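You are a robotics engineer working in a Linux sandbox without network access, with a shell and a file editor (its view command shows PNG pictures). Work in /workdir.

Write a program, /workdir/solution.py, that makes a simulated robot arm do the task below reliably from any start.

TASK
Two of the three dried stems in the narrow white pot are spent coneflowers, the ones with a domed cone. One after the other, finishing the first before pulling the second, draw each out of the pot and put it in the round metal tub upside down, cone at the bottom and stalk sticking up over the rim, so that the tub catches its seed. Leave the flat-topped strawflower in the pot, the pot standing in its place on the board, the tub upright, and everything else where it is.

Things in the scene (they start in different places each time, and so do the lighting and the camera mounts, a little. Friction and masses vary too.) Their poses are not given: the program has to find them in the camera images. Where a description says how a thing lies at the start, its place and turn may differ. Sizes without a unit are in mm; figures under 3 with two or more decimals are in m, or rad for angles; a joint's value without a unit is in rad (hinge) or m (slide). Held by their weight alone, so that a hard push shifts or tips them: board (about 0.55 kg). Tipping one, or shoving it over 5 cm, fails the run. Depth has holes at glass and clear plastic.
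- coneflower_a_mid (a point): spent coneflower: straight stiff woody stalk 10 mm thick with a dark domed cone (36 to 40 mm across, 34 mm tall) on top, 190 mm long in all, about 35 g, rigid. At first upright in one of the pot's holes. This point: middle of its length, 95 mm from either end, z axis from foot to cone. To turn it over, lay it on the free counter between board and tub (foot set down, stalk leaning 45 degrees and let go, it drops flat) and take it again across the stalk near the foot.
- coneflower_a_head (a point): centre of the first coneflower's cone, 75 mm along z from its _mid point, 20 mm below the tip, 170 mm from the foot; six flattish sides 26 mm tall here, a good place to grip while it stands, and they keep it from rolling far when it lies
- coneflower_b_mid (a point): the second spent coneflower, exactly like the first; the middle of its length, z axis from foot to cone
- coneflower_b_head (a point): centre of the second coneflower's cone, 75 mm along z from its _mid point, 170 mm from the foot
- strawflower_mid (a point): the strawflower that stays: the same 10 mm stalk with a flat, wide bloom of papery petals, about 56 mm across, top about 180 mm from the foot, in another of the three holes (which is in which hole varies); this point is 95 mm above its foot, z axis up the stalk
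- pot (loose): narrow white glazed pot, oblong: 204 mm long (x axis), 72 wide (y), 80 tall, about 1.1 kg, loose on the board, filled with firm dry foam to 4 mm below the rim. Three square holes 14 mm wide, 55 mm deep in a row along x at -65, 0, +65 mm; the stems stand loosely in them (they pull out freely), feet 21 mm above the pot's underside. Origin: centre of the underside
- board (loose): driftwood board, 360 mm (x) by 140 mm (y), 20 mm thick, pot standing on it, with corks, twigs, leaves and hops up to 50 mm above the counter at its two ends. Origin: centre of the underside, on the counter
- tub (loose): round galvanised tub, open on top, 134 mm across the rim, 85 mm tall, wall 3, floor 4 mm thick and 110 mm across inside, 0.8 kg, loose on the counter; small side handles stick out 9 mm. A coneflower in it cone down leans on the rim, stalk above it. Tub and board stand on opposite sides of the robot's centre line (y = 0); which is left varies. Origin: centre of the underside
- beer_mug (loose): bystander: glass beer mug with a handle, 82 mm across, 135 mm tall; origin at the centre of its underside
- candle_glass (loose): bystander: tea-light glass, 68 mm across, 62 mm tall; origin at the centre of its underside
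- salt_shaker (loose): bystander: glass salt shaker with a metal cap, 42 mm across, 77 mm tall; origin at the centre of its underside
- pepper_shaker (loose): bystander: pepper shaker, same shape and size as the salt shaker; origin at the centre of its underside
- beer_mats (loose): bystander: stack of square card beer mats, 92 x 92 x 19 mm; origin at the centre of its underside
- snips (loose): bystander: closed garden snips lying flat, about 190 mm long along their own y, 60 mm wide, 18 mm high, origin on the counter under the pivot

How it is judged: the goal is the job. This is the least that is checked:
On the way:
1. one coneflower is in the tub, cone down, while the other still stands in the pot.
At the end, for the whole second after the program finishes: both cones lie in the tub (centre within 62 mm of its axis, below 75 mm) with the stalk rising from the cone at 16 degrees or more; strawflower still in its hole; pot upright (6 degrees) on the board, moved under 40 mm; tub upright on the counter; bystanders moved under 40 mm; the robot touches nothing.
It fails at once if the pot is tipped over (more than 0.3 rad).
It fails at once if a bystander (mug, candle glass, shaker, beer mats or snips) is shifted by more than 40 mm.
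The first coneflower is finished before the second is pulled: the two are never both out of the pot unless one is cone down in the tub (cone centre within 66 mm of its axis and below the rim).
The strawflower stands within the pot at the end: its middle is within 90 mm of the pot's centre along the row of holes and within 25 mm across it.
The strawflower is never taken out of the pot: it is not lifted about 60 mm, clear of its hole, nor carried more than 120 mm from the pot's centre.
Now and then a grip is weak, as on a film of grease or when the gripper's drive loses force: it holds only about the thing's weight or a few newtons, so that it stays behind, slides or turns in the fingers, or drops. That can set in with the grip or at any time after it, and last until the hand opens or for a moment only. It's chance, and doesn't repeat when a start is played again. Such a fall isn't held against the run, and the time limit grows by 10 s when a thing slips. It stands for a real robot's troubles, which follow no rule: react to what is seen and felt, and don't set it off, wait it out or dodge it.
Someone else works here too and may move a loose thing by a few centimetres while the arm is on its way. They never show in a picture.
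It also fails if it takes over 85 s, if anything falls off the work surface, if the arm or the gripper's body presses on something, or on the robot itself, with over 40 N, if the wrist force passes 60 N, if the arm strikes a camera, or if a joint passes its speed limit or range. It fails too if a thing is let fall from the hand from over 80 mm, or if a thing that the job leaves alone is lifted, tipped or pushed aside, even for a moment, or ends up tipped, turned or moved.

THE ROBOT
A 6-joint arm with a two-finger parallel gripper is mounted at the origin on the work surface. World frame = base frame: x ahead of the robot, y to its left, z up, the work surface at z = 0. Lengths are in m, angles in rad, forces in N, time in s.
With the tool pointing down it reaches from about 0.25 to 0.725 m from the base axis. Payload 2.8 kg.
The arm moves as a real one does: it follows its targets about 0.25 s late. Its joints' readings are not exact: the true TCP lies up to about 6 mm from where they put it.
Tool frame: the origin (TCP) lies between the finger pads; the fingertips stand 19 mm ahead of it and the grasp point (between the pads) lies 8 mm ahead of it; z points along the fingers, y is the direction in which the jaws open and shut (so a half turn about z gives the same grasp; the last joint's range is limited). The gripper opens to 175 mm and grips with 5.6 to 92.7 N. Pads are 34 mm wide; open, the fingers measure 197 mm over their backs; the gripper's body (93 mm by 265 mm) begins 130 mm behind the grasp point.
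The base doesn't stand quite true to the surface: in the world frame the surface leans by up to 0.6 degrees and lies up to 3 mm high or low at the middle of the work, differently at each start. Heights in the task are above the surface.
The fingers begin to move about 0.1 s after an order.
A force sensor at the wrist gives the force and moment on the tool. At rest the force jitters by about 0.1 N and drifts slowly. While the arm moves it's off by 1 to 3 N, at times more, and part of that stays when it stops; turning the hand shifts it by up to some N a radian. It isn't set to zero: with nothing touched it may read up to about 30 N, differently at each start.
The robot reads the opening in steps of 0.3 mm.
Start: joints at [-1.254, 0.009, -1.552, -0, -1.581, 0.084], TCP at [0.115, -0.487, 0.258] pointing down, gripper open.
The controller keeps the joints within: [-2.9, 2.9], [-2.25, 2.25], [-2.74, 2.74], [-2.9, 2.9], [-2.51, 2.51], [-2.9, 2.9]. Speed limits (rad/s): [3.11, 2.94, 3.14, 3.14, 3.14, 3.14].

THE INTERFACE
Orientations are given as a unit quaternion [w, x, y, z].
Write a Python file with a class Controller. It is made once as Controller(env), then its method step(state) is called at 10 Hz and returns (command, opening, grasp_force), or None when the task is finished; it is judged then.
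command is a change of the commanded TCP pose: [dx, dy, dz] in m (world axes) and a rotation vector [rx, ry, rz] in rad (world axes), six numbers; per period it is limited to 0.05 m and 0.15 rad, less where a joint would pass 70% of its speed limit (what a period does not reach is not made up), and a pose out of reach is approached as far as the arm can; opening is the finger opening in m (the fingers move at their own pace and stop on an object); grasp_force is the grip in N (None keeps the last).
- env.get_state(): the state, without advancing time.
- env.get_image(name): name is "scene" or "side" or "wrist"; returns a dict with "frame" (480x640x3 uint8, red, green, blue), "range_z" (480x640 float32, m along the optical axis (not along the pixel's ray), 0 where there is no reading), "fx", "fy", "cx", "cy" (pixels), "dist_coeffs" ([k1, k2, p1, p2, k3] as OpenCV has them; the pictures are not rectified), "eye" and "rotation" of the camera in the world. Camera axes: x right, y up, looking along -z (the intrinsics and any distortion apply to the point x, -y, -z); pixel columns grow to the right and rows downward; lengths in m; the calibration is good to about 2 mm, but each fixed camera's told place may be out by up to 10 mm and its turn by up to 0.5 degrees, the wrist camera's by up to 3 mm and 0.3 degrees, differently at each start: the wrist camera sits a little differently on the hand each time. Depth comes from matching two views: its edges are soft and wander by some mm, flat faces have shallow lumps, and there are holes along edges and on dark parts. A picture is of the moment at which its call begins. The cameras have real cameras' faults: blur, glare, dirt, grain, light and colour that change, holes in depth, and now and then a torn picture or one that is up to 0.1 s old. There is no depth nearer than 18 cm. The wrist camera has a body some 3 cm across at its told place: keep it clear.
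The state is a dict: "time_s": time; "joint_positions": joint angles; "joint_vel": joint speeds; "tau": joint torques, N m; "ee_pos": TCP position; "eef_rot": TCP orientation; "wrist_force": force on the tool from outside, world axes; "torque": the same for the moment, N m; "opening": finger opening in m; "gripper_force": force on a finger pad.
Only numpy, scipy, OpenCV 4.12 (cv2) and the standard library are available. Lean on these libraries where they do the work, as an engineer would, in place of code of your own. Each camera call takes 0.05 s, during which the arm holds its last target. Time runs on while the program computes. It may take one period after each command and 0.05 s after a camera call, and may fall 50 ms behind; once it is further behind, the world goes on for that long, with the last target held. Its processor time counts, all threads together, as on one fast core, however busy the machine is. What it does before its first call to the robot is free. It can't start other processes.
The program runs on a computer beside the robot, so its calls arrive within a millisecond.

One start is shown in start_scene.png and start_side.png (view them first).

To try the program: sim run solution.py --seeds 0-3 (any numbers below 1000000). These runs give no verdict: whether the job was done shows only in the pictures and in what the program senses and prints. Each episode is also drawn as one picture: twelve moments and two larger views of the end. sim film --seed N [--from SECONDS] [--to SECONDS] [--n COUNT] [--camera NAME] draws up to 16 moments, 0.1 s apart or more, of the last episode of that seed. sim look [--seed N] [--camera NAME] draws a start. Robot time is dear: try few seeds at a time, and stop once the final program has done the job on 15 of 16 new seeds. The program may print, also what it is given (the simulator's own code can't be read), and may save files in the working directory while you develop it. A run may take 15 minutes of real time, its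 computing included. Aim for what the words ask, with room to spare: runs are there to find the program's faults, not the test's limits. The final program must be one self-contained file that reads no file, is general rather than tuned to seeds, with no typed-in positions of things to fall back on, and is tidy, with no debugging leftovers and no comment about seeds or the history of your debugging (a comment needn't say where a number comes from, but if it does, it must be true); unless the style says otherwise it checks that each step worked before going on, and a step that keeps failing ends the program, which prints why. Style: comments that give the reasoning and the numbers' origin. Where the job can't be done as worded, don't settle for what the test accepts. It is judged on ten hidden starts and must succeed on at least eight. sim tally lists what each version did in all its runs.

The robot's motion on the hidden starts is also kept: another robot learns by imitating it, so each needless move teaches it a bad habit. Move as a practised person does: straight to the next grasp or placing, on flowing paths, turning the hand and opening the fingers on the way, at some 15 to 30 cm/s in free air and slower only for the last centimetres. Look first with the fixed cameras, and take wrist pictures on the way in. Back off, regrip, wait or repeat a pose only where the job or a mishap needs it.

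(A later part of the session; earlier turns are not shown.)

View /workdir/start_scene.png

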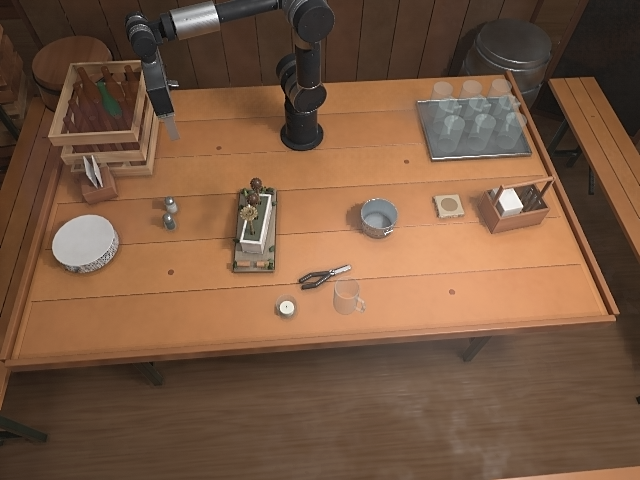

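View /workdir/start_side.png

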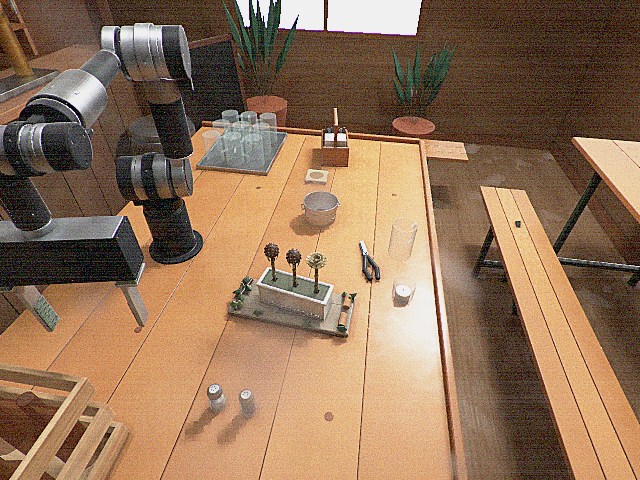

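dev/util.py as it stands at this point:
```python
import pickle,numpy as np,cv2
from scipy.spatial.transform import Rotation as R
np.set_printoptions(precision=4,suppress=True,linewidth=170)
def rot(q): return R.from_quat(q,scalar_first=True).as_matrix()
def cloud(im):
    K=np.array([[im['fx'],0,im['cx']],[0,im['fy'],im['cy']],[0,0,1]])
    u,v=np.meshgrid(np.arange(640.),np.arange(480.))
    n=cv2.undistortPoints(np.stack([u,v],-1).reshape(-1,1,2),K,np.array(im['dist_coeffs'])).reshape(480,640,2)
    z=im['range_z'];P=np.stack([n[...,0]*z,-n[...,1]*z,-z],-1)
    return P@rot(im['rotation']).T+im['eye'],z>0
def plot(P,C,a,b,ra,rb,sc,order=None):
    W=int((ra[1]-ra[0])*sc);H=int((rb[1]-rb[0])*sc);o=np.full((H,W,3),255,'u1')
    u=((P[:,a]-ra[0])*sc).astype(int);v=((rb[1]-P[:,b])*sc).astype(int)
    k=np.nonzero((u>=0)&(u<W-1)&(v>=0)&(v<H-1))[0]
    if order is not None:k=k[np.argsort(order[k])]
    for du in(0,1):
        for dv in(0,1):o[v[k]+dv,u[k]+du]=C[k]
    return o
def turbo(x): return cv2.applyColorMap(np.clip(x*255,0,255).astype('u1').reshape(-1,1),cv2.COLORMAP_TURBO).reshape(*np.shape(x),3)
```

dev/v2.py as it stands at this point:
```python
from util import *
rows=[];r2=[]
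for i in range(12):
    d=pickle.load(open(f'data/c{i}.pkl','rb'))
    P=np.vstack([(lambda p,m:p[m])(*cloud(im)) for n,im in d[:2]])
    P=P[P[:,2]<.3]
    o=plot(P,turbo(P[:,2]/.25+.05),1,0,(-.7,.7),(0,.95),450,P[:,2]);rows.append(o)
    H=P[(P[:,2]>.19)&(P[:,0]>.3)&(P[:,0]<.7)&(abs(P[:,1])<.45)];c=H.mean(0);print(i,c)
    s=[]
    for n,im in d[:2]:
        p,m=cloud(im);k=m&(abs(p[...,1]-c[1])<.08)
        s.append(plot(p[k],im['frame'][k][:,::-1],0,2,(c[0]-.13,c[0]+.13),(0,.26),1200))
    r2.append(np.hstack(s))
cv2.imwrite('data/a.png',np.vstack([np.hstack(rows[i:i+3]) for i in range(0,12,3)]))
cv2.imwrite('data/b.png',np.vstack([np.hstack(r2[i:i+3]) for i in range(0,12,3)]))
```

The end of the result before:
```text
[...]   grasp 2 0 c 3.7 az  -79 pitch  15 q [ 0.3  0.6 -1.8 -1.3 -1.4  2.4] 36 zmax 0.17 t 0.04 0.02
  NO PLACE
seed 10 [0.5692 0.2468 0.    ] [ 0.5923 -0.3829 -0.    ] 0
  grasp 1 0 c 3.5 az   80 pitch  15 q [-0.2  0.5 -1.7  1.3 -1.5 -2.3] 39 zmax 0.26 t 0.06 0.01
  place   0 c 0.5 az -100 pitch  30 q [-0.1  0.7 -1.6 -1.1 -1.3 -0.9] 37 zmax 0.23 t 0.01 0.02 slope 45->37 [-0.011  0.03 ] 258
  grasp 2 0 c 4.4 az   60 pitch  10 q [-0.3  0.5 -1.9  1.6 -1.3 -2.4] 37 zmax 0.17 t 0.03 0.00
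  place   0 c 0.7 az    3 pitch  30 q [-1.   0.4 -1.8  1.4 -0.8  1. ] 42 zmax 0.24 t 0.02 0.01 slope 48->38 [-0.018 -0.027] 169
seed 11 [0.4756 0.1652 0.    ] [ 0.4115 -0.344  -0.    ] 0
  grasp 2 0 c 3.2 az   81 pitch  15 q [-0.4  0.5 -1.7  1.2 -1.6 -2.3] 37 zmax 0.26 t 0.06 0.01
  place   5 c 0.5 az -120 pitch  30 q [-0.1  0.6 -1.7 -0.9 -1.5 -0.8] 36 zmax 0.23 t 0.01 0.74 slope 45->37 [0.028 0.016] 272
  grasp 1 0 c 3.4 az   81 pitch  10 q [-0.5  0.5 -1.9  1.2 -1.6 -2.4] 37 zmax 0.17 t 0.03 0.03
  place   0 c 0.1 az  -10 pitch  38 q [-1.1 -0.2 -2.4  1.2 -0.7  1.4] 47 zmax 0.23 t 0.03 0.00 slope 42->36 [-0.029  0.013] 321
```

```bash
cd /workdir; cat > dev/p4_rec.py <<'E'
import pickle
class Controller:
    def __init__(self, env):
        self.env=env; self.rec=[]; self.log=[]
        self.gen=self.run()
    def step(self,state):
        self.state=state
        r=next(self.gen,None)
        if r is None: pickle.dump((self.rec,self.log),open('/workdir/data/rec_%.3f.pkl'%self.w.pot[1],'wb'))
        else: self.log.append((state,self.pos.copy(),self.rot.copy()))
        return r
    def cmd(self,pos,rot,o):
        c=np.r_[pos-self.pos,Rotation.from_matrix(rot@self.rot.T).as_rotvec()];self.pos,self.rot=pos,rot
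        return c,o,GRIP_FORCE
    def snap(self,tag): self.rec.append((tag,self.env.get_state(),self.env.get_image('wrist')))
    def follow(self,path,o,tag,o0=None):
        for k in range(len(path.pos)):
            if k%3==0:self.snap(f'{tag}{k}/{path.gate}')
            yield self.cmd(path.pos[k],path.rot[k],o0 if o0 and k<path.left else o)
    def wait(self,n,o):
        for _ in range(n): yield self.cmd(self.pos,self.rot,o)
    def run(self):
        st=self.state;cams=[Camera(self.env,n) for n in('side','scene')]
        cl=[c.look_levelled() for c in cams];p,s=cl[0];pot,row=find_pot(p);tub=find_tub(p)*[1,1,0]
        holes=[pot+k*HOLE_PITCH*row for k in(-1,0,1)];v=strawflower_votes(p,s,holes)
        self.w=w=World(pot,row,{k:Stem(h+HEAD_Z*UP,UP) for k,h in enumerate(holes)},int(v.argmax()),tub)
        start=Pose(st['ee_pos'],matrix(st['eef_rot']),st['joint_positions']);self.pos,self.rot=start[:2]
        def ex(p):
            t=(p-start.pos)@start.rot
            return ((w.pot_distance(p*[1,1,0])<.04)&(p[:,2]>.055))|(norm(p[:,:2]-tub[:2])<.11)|((abs(t)<[.08,.17,9]).all(1)&(p[:,2]>.2))
        w.clutter=Clutter(cams,[c[0] for c in cl],ex);leave=np.zeros(3)
        for n in range(2):
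            g=sorted([(c,h,p) for h in w.cones() for c,p in pot_grasps(w,start,h)],key=lambda x:x[0])
            for k,(c,h,p) in enumerate(g[:8]):
                r=route(w,start,leave,p,REACH_IN*p.rot[:,2],finger_balls(OPEN_TAKE),h)
                if r:break
            print(self.state['time_s'],w.standing[h],tub)
            yield from self.follow(r,OPEN_TAKE,'a',OPEN_RELEASE if n else None)
            yield from self.wait(3,OPEN_TAKE); self.snap('open')
            yield from self.wait(5,0); self.snap('shut')
            hold=w.standing.pop(h).to_tool(p.pos,p.rot);start=p
            P,Rr,Q,C=placings(w,hold)
            for k,j in enumerate(np.argsort(C+travel(start.q,Q))[:8]):
                p=Pose(P[j],Rr[j],Q[j]);r=route(w,start,PULL*UP,p,-DESCENT*UP,np.vstack([finger_balls(.01),stem_balls(hold)]))
                if r:break
            yield from self.follow(r,0,'c')
            yield from self.wait(3,0); self.snap('down')
            yield from self.wait(4,OPEN_RELEASE); self.snap('rel')
            s=hold.to_world(p.pos,p.rot).moved(-tub);w.done.append(resting(s))
            start=p;leave=.06*unit(UP-p.rot[:,2])
        yield from self.follow(straight(start,leave*2),OPEN_RELEASE,'e')
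        yield from self.wait(3,OPEN_RELEASE); self.snap('end')
E
cat dev/p1_geom.py dev/p2_see.py dev/p3_plan.py dev/p4_rec.py > dev/rec.py; sim run dev/rec.py --seeds 0; ls data
```

```text
seed 0: stopped at 23.57 s: the program stopped with an error, or used up its computing time (23.57 s, 0.17 s of it while the program computed)
  peaks (forces smoothed over 0.04 s; joint_speed as a share of its limit): {'wrist_N': 14.08, 'joint_speed': 0.38}
  printed:
    Traceback (most recent call last):
      File "/workdir/dev/rec.py", line 674, in step
        if r is None: pickle.dump((self.rec,self.log),open('/workdir/data/rec_%.3f.pkl'%self.w.pot[1],'wb'))
                      ~~~~~~~~~~~^^^^^^^^^^^^^^^^^^^^^^^^^^^^^^^^^^^^^^^^^^^^^^^^^^^^^^^^^^^^^^^^^^^^^^^^^^^
    OSError: [Errno 27] File too large
    0.0 Stem(head=array([0.42275706, 0.22172721, 0.211     ]), axis=array([0., 0., 1.])) [ 0.42391811 -0.21903384 -0.        ]
    11.1667 Stem(head=array([0.3581928 , 0.22924106, 0.211     ]), axis=array([0., 0., 1.])) [ 0.42391811 -0.21903384 -0.        ]
seed 0 drawn, picture: /workdir/pics/film_14_0.png
1 run
a.png
b.png
c0.pkl
c1.pkl
c10.pkl
c11.pkl
c2.pkl
c3.pkl
c4.pkl
c5.pkl
c6.pkl
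c7.pkl
c8.pkl
c9.pkl
f.png
looks.png
probe.pkl
rec_0.222.pkl
w.png
```

View /workdir/pics/film_14_0.png

```bash
cd /workdir; ls -la data/rec*; df -h /workdir | tail -1
```

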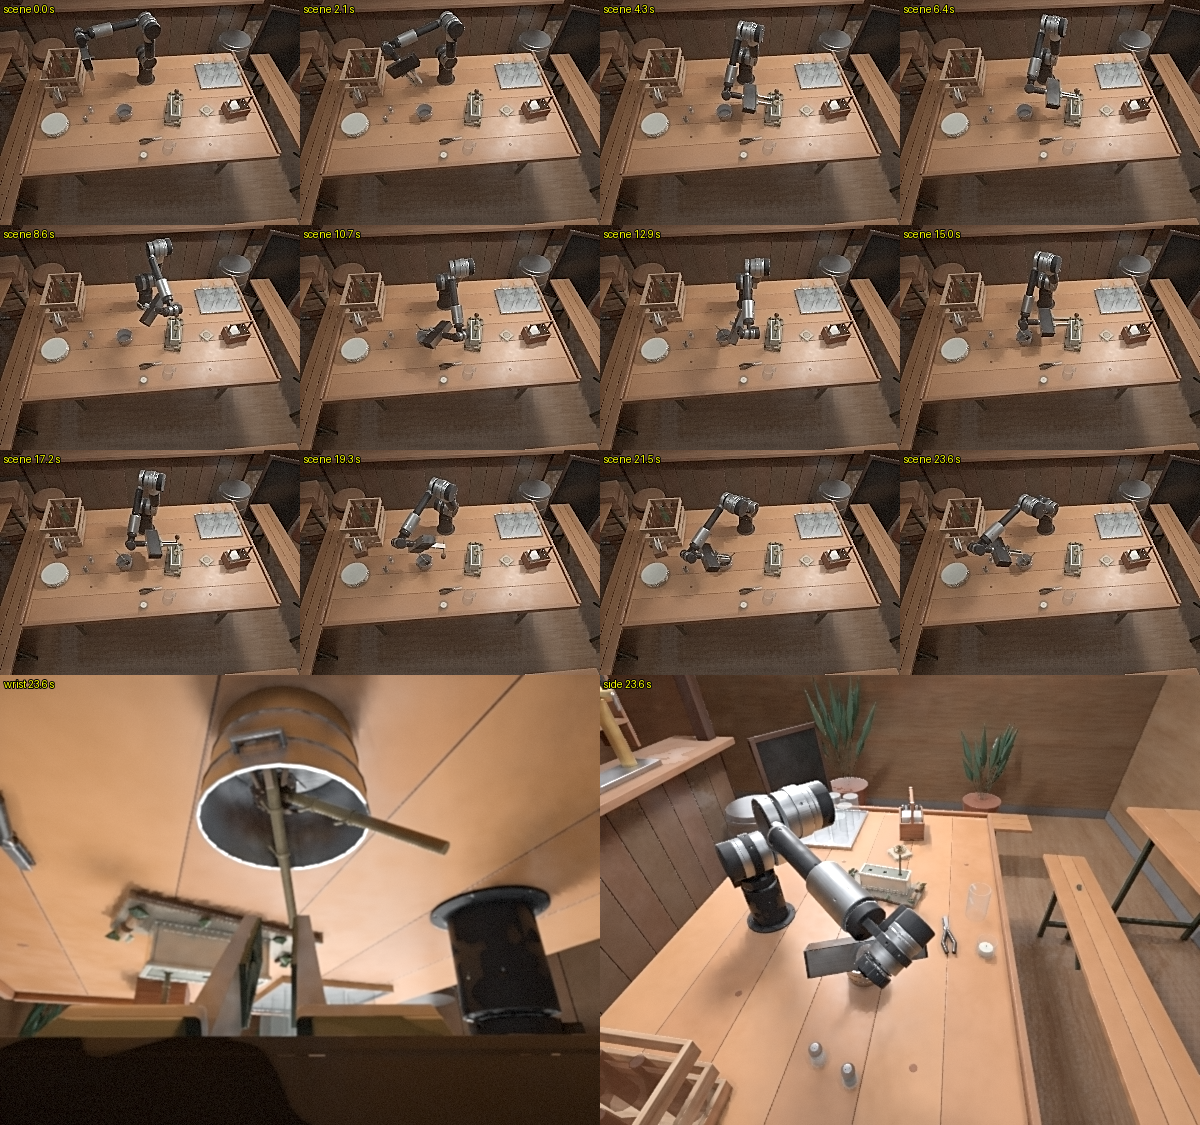

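```text
-rw-r--r-- 1 agent agent 67108864 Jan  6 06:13 data/rec_0.222.pkl
/dev/vda        252G  2.0G   80G   3% /
```

```bash
cd /workdir; cat > dev/v4.py <<'E'
from util import *
u=pickle._Unpickler(open('data/rec_0.222.pkl','rb'))
try:u.load()
except Exception as e:print(repr(e))
rec=[v for v in u.memo.values() if isinstance(v,tuple) and len(v)==3 and isinstance(v[0],str) and isinstance(v[2],dict)]
print(len(rec),[r[0] for r in rec]);pickle.dump(rec,open('data/rec0.pkl','wb'))
t=[]
for tag,st,im in rec[6:]:
    o=cv2.resize(np.hstack([im['frame'][...,::-1],turbo(np.where(im['range_z']>0,(im['range_z']-.13)/.5,0))]),None,fx=.5,fy=.5,interpolation=cv2.INTER_AREA);cv2.putText(o,tag,(5,20),0,.6,(255,0,0),2);t.append(o)
while len(t)%3:t.append(t[0]*0)
cv2.imwrite('data/a.png',np.vstack([np.hstack(t[i:i+3]) for i in range(0,len(t),3)]))
E
python3 dev/v4.py; rm data/rec_0.222.pkl
```

View /workdir/data/a.png

```text
EOFError()
31 ['a0/29', 'a3/29', 'a6/29', 'a9/29', 'a12/29', 'a15/29', 'a18/29', 'a21/29', 'a24/29', 'a27/29', 'a30/29', 'a33/29', 'a36/29', 'open', 'shut', 'c0/34', 'c3/34', 'c6/34', 'c9/34', 'c12/34', 'c15/34', 'c18/34', 'c21/34', 'c24/34', 'c27/34', 'c30/34', 'c33/34', 'c36/34', 'c39/34', 'down', 'rel']
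```

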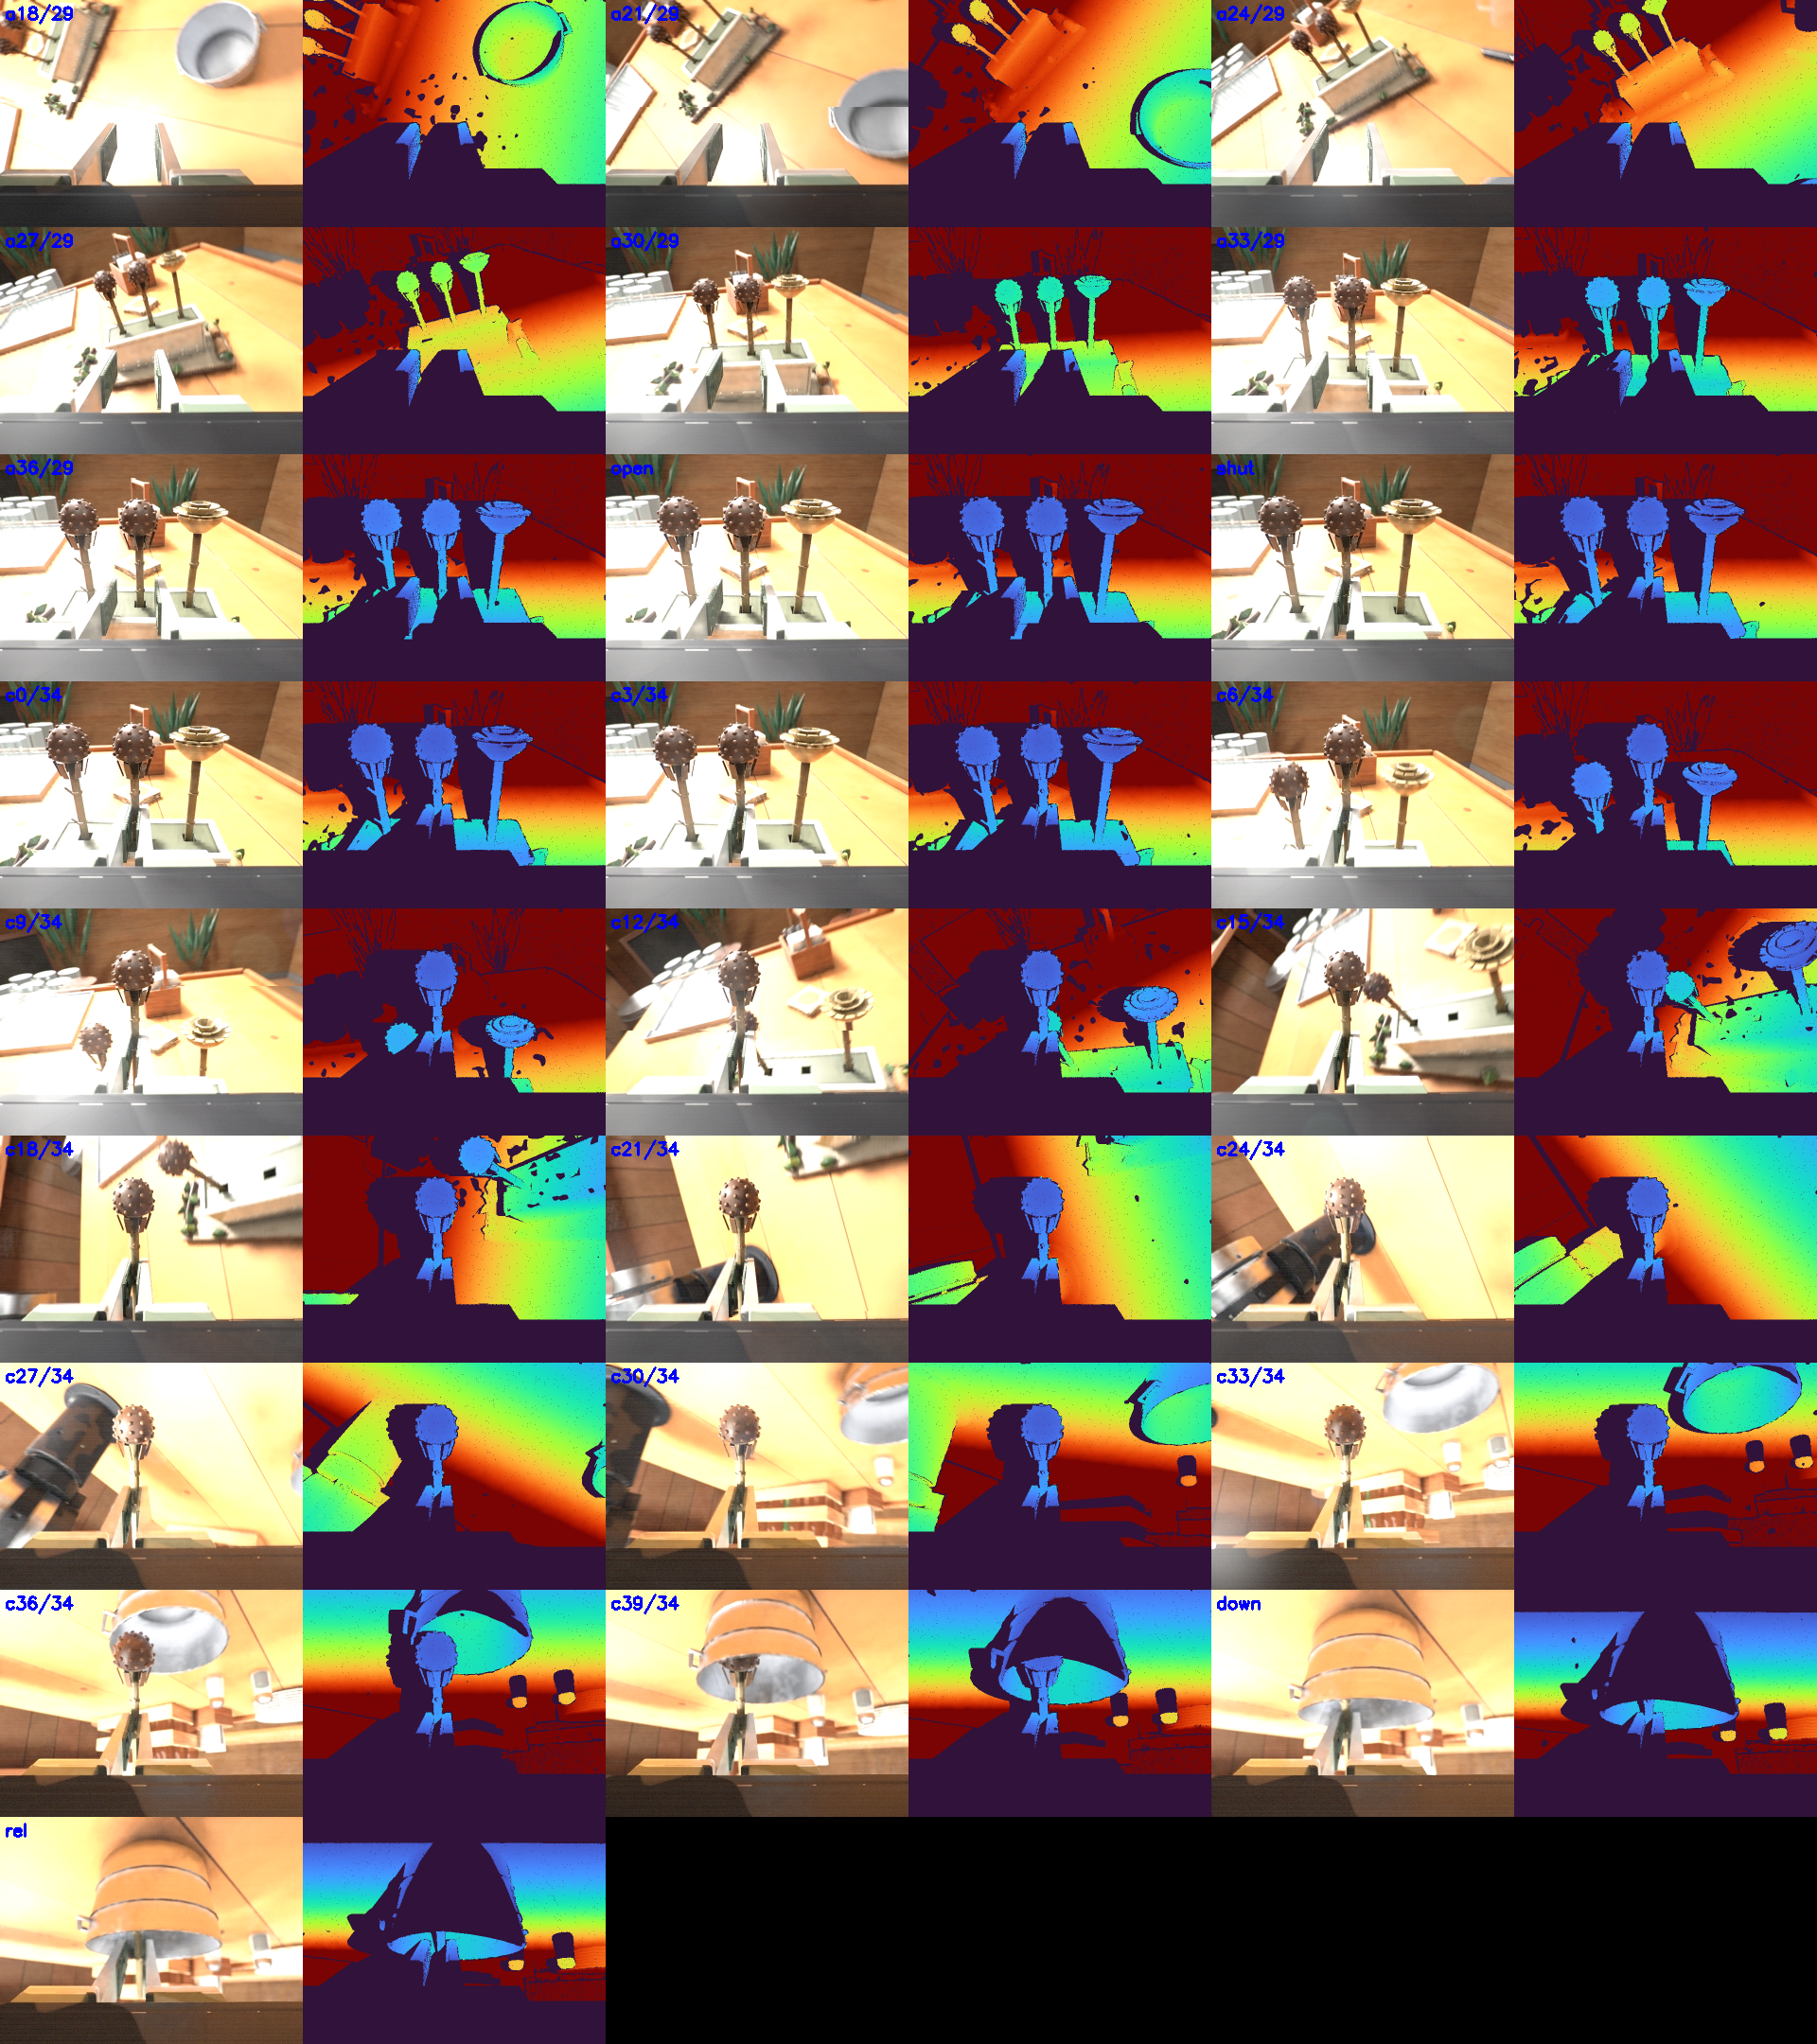

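```bash
cd /workdir; cat > dev/p2b_stems.py <<'E'

def behind(points, eye, depth):
    """Points moved along their rays, from a thing's face towards its middle."""
    return points + depth * unit(points - eye)


def fit_cone(points, guess, axis=None):
    """Centre of the cone near guess, taken as a ball; None if none is there."""
    points = points[norm(points - guess) < CONE_R + 0.02]
    centre = guess
    for band in (0.012, 0.008, 0.005, 0.004, 0.004):
        d = points - centre
        off = norm(d) - CONE_R
        on = abs(off) < band
        if axis is not None:
            on &= d @ axis > -0.012  # withered petals hang below
        if on.sum() < 25:
            return None
        centre = centre + np.linalg.lstsq(unit(d[on]), off[on], rcond=0.05)[0]
    # A length of stalk fits a ball too, but covers only a strip of it.
    width = np.linalg.svd(d[on] - d[on].mean(0), compute_uv=False)[1] / np.sqrt(on.sum())
    return centre if width > 0.0055 and (off < -0.005).sum() < 0.15 * on.sum() else None


def fit_stem(points, eye, guess):
    """Refine a stem's pose; None unless both its cone and stalk are seen."""
    head = fit_cone(points, guess.head, guess.axis)
    if head is None:
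        return None
    d = behind(points[norm(points - head) < STEM_LEN], eye, 0.8 * STALK_R) - head
    axis = guess.axis
    for band in (0.014, 0.009, 0.006):
        along = -d @ axis
        on = (along > 0.042) & (norm(d + along[:, None] * axis) < band)
        if on.sum() < 10:
            return None
        axis = -unit(d[on].mean(0))
    return Stem(head, axis)


def find_standing(points, eye, world):
    """The standing stems, found as a pattern so that none is taken for its
    neighbour if the pot has been moved. None unless all their heads show."""
    heads = np.array([stem.head for stem in world.standing.values()])
    high = points[(abs(points[:, 2] - HEAD_Z - 0.005) < 0.022)
                  & (norm(points[:, :2] - world.pot[:2]) < 0.18)]
    if len(high) < 40:
        return None
    high = behind(high[::len(high) // 250 + 1], eye, 0.7 * CONE_R)
    shifts = np.column_stack(combinations(*[np.arange(-0.07, 0.071, 0.007)] * 2))
    apart = norm(high[:, :2] - (heads[:, :2] + shifts[:, None])[:, :, None])
    best = np.exp(-(apart.min(1) / 0.022) ** 2).sum(1).argmax()
    mine = apart[best] < 0.03
    if mine.sum(1).min() < 0.4 * len(high) / len(heads):
        return None
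    found = {}
    for (hole, stem), own in zip(world.standing.items(), mine):
        guess = Stem(np.r_[high[own, :2].mean(0), stem.head[2]], UP)
        above_pot = points[points[:, 2] > POT_TOP + 0.01]
        fit = guess if hole == world.straw else fit_stem(above_pot, eye, guess)
        if fit is not None and fit.axis[2] > 0.98:
            found[hole] = fit
    return found


def find_stalks(points, count):
    """Up to count straight stalks among points, each as its two ends."""
    random = np.random.default_rng(0)
    points = points[::len(points) // 900 + 1]
    stalks = []
    while len(stalks) < count and len(points) >= 15:
        a, b = points[random.integers(len(points), size=(2, 120))]
        apart = norm(np.cross(points - a[:, None], unit(b - a)[:, None]))
        # Points in a sleeve around the line count against it: a stalk is thin.
        score = (apart < 0.0055).sum(1) - 0.5 * ((apart > 0.008) & (apart < 0.014)).sum(1)
        best = (score * (norm(b - a) > 0.015)).argmax()
        on = points[apart[best] < 0.0065]
        if score[best] < 12:
            break
        middle = on.mean(0)
        along = np.linalg.svd(on - middle, full_matrices=False)[2][0]
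        extent = np.percentile((on - middle) @ along, [0.5, 99.5])
        if np.ptp(extent) > 0.03:
            stalks.append(middle + extent[:, None] * along)
        points = points[norm(np.cross(points - middle, along)) > 0.009]
    return stalks


def find_in_tub(points, eye, tub):
    """Stems with the cone down in the tub, relative to it.

    The wall mostly hides the cones, so each is placed from its stalk: a foot
    above the rim whose line leads down to the floor.
    """
    d = points - tub
    keep = (norm(d[:, :2]) < 0.15) & (d[:, 2] > 0.05) & (d[:, 2] < 0.2)
    keep &= (norm(d[:, :2]) < TUB_R_LOW) | (d[:, 2] > TUB_H + 0.004)
    keep[keep] = tub_wall_distance(points[keep], tub) > 0.007
    d = behind(points[keep], eye, 0.8 * STALK_R) - tub
    stems = []
    for ends in find_stalks(d, 3):
        low, foot = ends[np.argsort(ends[:, 2])]
        axis = unit(low - foot)
        if foot[2] < TUB_H + 0.005 or axis[2] > -np.sin(np.radians(19)):
            continue
        stem = Stem(foot + axis * min(STEM_LEN, (TUB_FLOOR + CONE_R - foot[2]) / axis[2]), axis)
        cone_on_top = (norm(d - foot) < 0.025) & (stem.distance(d) > 0.005)
        if (norm(stem.head[:2]) < 0.055 and stem.head[2] < 0.068
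                and cone_on_top.sum() < 0.5 * (norm(d - foot) < 0.025).sum()):
            stems.append(stem)
    return stems


def cone_candidates(camera, points, count):
    """Centres of the most ball-like bumps of a cone's size among points."""
    seeds = behind(points[::len(points) // 4000 + 1], camera.eye, CONE_R)
    frames = triad(unit(seeds - camera.eye), camera.rot[:, 0])
    ring = heading(np.arange(8) * np.pi / 4)[:, [2, 0, 1]] @ np.swapaxes(frames, 1, 2)
    face = camera.gap_behind(seeds[:, None] + 0.6 * CONE_R * ring)
    around = camera.gap_behind(seeds[:, None] + 1.5 * CONE_R * ring)
    score = (np.nan_to_num(1 - abs(face + 0.8 * CONE_R) / 0.008).clip(0).sum(1)
             + (~(around < -0.003)).sum(1))
    found = []
    while len(found) < count and score.max(initial=0) > 9.5:
        seed = seeds[score.argmax()]
        score[norm(seeds - seed) < 0.028] = 0
        centre = fit_cone(points, seed)
        if centre is not None:
            found.append(centre)
    return found


def find_loose(camera, points):
    """Stems lying anyhow: a cone with a thin straight stalk leading off it."""
    stems = []
    for head in cone_candidates(camera, points[points[:, 2] > 0.015], 8):
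        ends = points[abs(norm(points - head) - 0.095) < 0.04]
        ends = ends[np.argsort(-ends[:, 2])][:6000]
        if not len(ends):
            continue
        out = unit(behind(ends[::len(ends) // 1500 + 1], camera.eye, 0.8 * STALK_R) - head)
        line = head + out[:, None] * np.linspace(0.04, 0.16, 13)[:, None]
        aside = 0.012 * unit(np.cross(out, head - camera.eye))[:, None]
        gap = camera.gap_behind(line)
        flank = np.fmin(camera.gap_behind(line + aside), camera.gap_behind(line - aside))
        thin = (abs(gap + STALK_R) < 0.005) & ~(flank < gap + 0.004)
        score = thin.sum(1) - (gap > 0.008).sum(1)
        if score.max() >= 6:
            guess = Stem(head, -unit(out[score == score.max()].mean(0)))
            # The face of whatever it lies on must not pull the fit aside.
            own = (guess.distance(points) < 0.004) | (norm(points - head) < CONE_R + 0.004)
            stems.append(fit_stem(points[own], camera.eye, guess) or guess)
    return stems


def find_held(points, eye):
    """The stem in the fingers, wherever it has slid or swung; tool frame.

    It lies in the plane between the pads. If the cone is hidden beyond the
    fingers, the foot shows instead.
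    """
    points = points[(abs(points[:, 1]) < CONE_R + 0.005) & (norm(points) < STEM_LEN + 0.03)]
    wide = points[abs(points[:, 1]) > 0.011]
    head = None
    if len(wide) > 20:
        head = fit_cone(points, behind(np.median(wide, 0), eye, 0.5 * CONE_R) * [1, 0, 1])
    if head is not None and abs(head[1]) < 0.008:
        guess = Stem(head, unit(head - GRASP_POINT))
        return fit_stem(points, eye, guess) or guess
    for ends in find_stalks(behind(points[abs(points[:, 1]) < 0.008], eye, 0.8 * STALK_R), 1):
        inner, foot = ends[np.argsort(norm(ends - GRASP_POINT))] * [1, 0, 1]
        axis = unit(inner - foot)
        if norm(np.cross(foot - GRASP_POINT, axis)) < 0.03:
            return Stem(foot + STEM_LEN * axis, axis)
    return None


def finger_middle(points, opening):
    """Where the wrist camera sees the middle between the fingers (tool y)."""
    face = points[(abs(points[:, 0] - 0.017) < 0.007) & (abs(points[:, 2] + 0.02) < 0.02)]
    middles = []
    for side in (-1, 1):
        y = face[abs(face[:, 1] - side * (opening / 2 + 0.0055)) < 0.011, 1]
        if len(y) < 30:
            return None
        middles.append(np.percentile(y, [5, 95]).mean())
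    return np.mean(middles)

E
cat > dev/t_wrist.py <<'E'
import sys,time;sys.path.insert(0,'dev')
from util import *
exec(''.join(open(f'dev/{n}.py').read() for n in('p1_geom','p2_see','p2b_stems','p3_plan')))
class Env:
    def get_image(s,n): return s.im
e=Env();cam=Camera(e,'wrist',2)
pot=np.array([.4228,.2217,0]);row=unit(np.array([.0646,-.0075,0]));tub=np.array([.424,-.219,0])
w=World(pot,row,{k:Stem(pot+(k-1)*.065*row+HEAD_Z*UP,UP) for k in range(3)},2,tub)
hold=None
for tag,st,im in pickle.load(open('data/rec0.pkl','rb')):
    e.im=im;t=time.process_time();p,s=cam.look();pos,r=st['ee_pos'],matrix(st['eef_rot']);T=(p-pos)@r;o=st['opening']
    fm=finger_middle(T,o);k=~((abs(T[:,0])<.023)&(T[:,2]<.026)&(abs(abs(T[:,1])-o/2-.0055)<.012));p,T,s=p[k],T[k],s[k]
    out=[tag,fm and round(fm,4),'tub',find_tub(p,tub)]
    if tag[0] in'aos':
        f=find_standing(p,cam.eye,w)
        if f and 1 in f: out+=[f[1].head,f[1].axis,f[1].at(.083),strawflower_votes(p,s,[x.head for x in f.values()]) if len(f)==3 else 0];hold=f[1].to_tool(pos,r)
        if tag in('a27/29','a30/29'):print('  loose',find_loose(cam,p))
    else:
        eye=(cam.eye-pos)@r;f=fit_stem(T,eye,hold);out+=[f and (f.head,f.axis)];f=find_held(T[w.distance(p,1)>.008],eye);out+=[f and (f.head,f.axis)]
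    print(*out,round(time.process_time()-t,3),st['wrist_force'].round(1),round(st['gripper_force']),round(o,4))
E
export OMP_NUM_THREADS=1 OPENBLAS_NUM_THREADS=1; python3 dev/t_wrist.py
```

```text
a0/29 0.0004 tub None 0.039 [  5.6  11.  -18.6] 0 0.175
a3/29 0.0006 tub None 0.018 [  4.8  10.7 -18.7] 0 0.1352
a6/29 0.0004 tub None 0.023 [  2.7   9.6 -19.4] 0 0.0508
a9/29 0.0006 tub [ 0.4291 -0.2213  0.0056] 0.026 [  0.9  10.7 -18.5] 0 0.0461
a12/29 0.0003 tub [ 0.4268 -0.2216  0.0054] 0.024 [  2.7   8.5 -17. ] 0 0.0461
a15/29 0.0004 tub [ 0.4276 -0.2227  0.0053] 0.023 [  0.6   8.1 -17.6] 0 0.0461
a18/29 0.0005 tub [ 0.426  -0.2225  0.0045] 0.038 [ -1.3   7.7 -19. ] 0 0.0461
a21/29 0.0006 tub [ 0.4274 -0.224   0.0042] 0.033 [  0.9   8.7 -21.7] 0 0.0461
a24/29 0.0004 tub None [0.4253 0.2193 0.2139] [ 0.0038 -0.0116  0.9999] [0.425  0.2203 0.1309] [ 0.     -0.1117  1.8489] 0.036 [  0.    6.8 -20. ] 0 0.0461
  loose [Stem(head=array([0.4262, 0.2198, 0.214 ]), axis=array([ 0.0013, -0.0037,  1.    ])), Stem(head=array([0.3618, 0.2285, 0.2142]), axis=array([ 0.0062, -0.0041,  1.    ])), Stem(head=array([0.4894, 0.2085, 0.2154]), axis=array([-0.0179, -0.044 ,  0.9989])), Stem(head=array([0.3564, 0.211 , 0.0829]), axis=array([-0.9641,  0.2452, -0.1018])), Stem(head=array([0.1055, 0.532 , 0.0133]), axis=array([ 0.9936,  0.1057, -0.0395]))]
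a27/29 0.0006 tub None [0.4262 0.2198 0.214 ] [ 0.0023 -0.0038  1.    ] [0.426  0.2201 0.131 ] [-0.0279  0.      1.8399] 0.122 [ -1.2   4.5 -20.1] 0 0.0461
  loose [Stem(head=array([0.4271, 0.22  , 0.2142]), axis=array([-0.0079, -0.0083,  0.9999])), Stem(head=array([0.3629, 0.2286, 0.2141]), axis=array([ 0.0039, -0.0073,  1.    ])), Stem(head=array([0.4906, 0.2088, 0.2171]), axis=array([-0.0102, -0.0437,  0.999 ]))]
a30/29 0.0006 tub None [0.4271 0.22   0.2142] [ 0.002  -0.0051  1.    ] [0.427  0.2205 0.1312] [-0.0039  0.      1.8413] 0.12 [  3.2   4.9 -21.9] 0 0.0461
a33/29 0.0006 tub None [0.4278 0.2201 0.2147] [ 0.0057 -0.0071  1.    ] [0.4273 0.2207 0.1317] [ 0.     -0.3928  1.3329] 0.033 [  3.4   4.8 -22.3] 0 0.0461
a36/29 0.0005 tub None [0.428  0.2202 0.2149] [ 0.0057 -0.007   1.    ] [0.4276 0.2207 0.1319] [ 0.     -0.2721  1.3749] 0.037 [  2.7   6.9 -23.7] 0 0.0461
open 0.0004 tub None [0.428  0.2202 0.215 ] [ 0.0026 -0.0072  1.    ] [0.4278 0.2208 0.132 ] [ 0.     -0.2035  1.3003] 0.039 [  2.8   5.9 -22.5] 0 0.0461
shut 0.0 tub None [0.4245 0.2207 0.2152] [ 0.0033 -0.0129  0.9999] [0.4242 0.2218 0.1322] [ 0.     -0.2462  1.5388] 0.038 [  2.4   5.8 -23.1] 40 0.0092
c0/34 -0.0001 tub None (array([ 0.0834,  0.0007, -0.0148]), array([ 0.9635,  0.012 , -0.2673])) (array([ 0.0834,  0.0007, -0.0148]), array([ 0.9635,  0.012 , -0.2673])) 0.028 [  2.4   5.6 -22.6] 40 0.0092
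c3/34 -0.0 tub None (array([ 0.0833,  0.0004, -0.0149]), array([ 0.9629,  0.0039, -0.2698])) (array([ 0.0833,  0.0004, -0.0149]), array([ 0.9629,  0.0039, -0.2698])) 0.027 [  5.6   4.6 -24.6] 40 0.0092
c6/34 0.0 tub None (array([ 0.0835,  0.0003, -0.0148]), array([ 0.9648, -0.0014, -0.263 ])) (array([ 0.0835,  0.0003, -0.0148]), array([ 0.9648, -0.0014, -0.263 ])) 0.027 [  4.7   3.6 -23.5] 40 0.0092
c9/34 0.0 tub None (array([ 0.0835,  0.0007, -0.0149]), array([ 0.9639,  0.0078, -0.2662])) (array([ 0.0835,  0.0007, -0.0149]), array([ 0.9639,  0.0078, -0.2662])) 0.028 [  0.3   3.6 -22.6] 40 0.0092
c12/34 -0.0001 tub None (array([ 0.0834,  0.0008, -0.0148]), array([ 0.9643,  0.006 , -0.2646])) (array([ 0.0834,  0.0008, -0.0148]), array([ 0.9643,  0.006 , -0.2646])) 0.026 [ -0.6   4.4 -20. ] 40 0.0092
c15/34 -0.0001 tub None (array([ 0.0834,  0.0007, -0.0148]), array([ 0.9635,  0.0065, -0.2676])) (array([ 0.0834,  0.0007, -0.0148]), array([ 0.9635,  0.0065, -0.2676])) 0.026 [  0.2   4.3 -20.6] 40 0.0092
c18/34 -0.0001 tub None (array([ 0.0835,  0.0008, -0.0148]), array([ 0.9632,  0.0073, -0.2687])) (array([ 0.0835,  0.0008, -0.0148]), array([ 0.9632,  0.0073, -0.2687])) 0.028 [  1.    2.4 -19.4] 40 0.0092
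c21/34 -0.0001 tub None (array([ 0.0835,  0.0007, -0.0147]), array([ 0.9639,  0.0067, -0.2663])) (array([ 0.0835,  0.0007, -0.0147]), array([ 0.9639,  0.0067, -0.2663])) 0.029 [  1.3   3.  -16.6] 40 0.0092
c24/34 -0.0 tub None (array([ 0.0835,  0.0007, -0.0148]), array([ 0.9641,  0.0053, -0.2655])) (array([ 0.0835,  0.0007, -0.0148]), array([ 0.9641,  0.0053, -0.2654])) 0.03 [  1.5   2.2 -15.2] 40 0.0092
c27/34 -0.0 tub None (array([ 0.0835,  0.0008, -0.0147]), array([ 0.9638,  0.0127, -0.2663])) (array([ 0.0835,  0.0008, -0.0147]), array([ 0.9638,  0.0127, -0.2663])) 0.037 [  1.9   3.  -16. ] 40 0.0092
c30/34 -0.0001 tub [ 0.4336 -0.2164  0.0056] (array([ 0.0836,  0.0007, -0.0147]), array([ 0.9639,  0.0131, -0.2659])) (array([ 0.0836,  0.0007, -0.0147]), array([ 0.9639,  0.0131, -0.2659])) 0.038 [  0.6   5.6 -13.2] 40 0.0092
c33/34 0.0002 tub [ 0.4326 -0.2147  0.0057] (array([ 0.0836,  0.0006, -0.0147]), array([ 0.9642,  0.0058, -0.265 ])) (array([ 0.0836,  0.0006, -0.0147]), array([ 0.9642,  0.0058, -0.265 ])) 0.037 [  0.8   5.8 -14. ] 40 0.0092
c36/34 0.0002 tub [ 0.4325 -0.2151  0.0057] (array([ 0.0835,  0.0008, -0.0147]), array([ 0.9632,  0.0095, -0.2685])) (array([ 0.0835,  0.0008, -0.0147]), array([ 0.9632,  0.0095, -0.2685])) 0.038 [  1.2   4.2 -14.8] 40 0.0092
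c39/34 -0.0 tub [ 0.4328 -0.2156  0.0057] None (array([ 0.074 ,  0.0012, -0.0123]), array([ 0.9644,  0.0153, -0.2641])) 0.031 [  1.7   6.5 -15.8] 40 0.0092
down 0.0001 tub [ 0.4339 -0.2153  0.0057] (array([ 0.0924, -0.0099, -0.0176]), array([ 0.9588, -0.1468, -0.2434])) (array([-0.022 ,  0.    ,  0.1477]), array([-0.3214,  0.    ,  0.9469])) 0.031 [ 0.8  3.2 -0.7] 40 0.0092
rel 0.0005 tub [ 0.4335 -0.2153  0.0055] (array([ 0.0958, -0.0091, -0.0155]), array([ 0.9523, -0.1269, -0.2774])) (array([0.0203, 0.0012, 0.0219]), array([0.8242, 0.047 , 0.5644])) 0.027 [  2.5   5.1 -13.7] 1 0.0199
```

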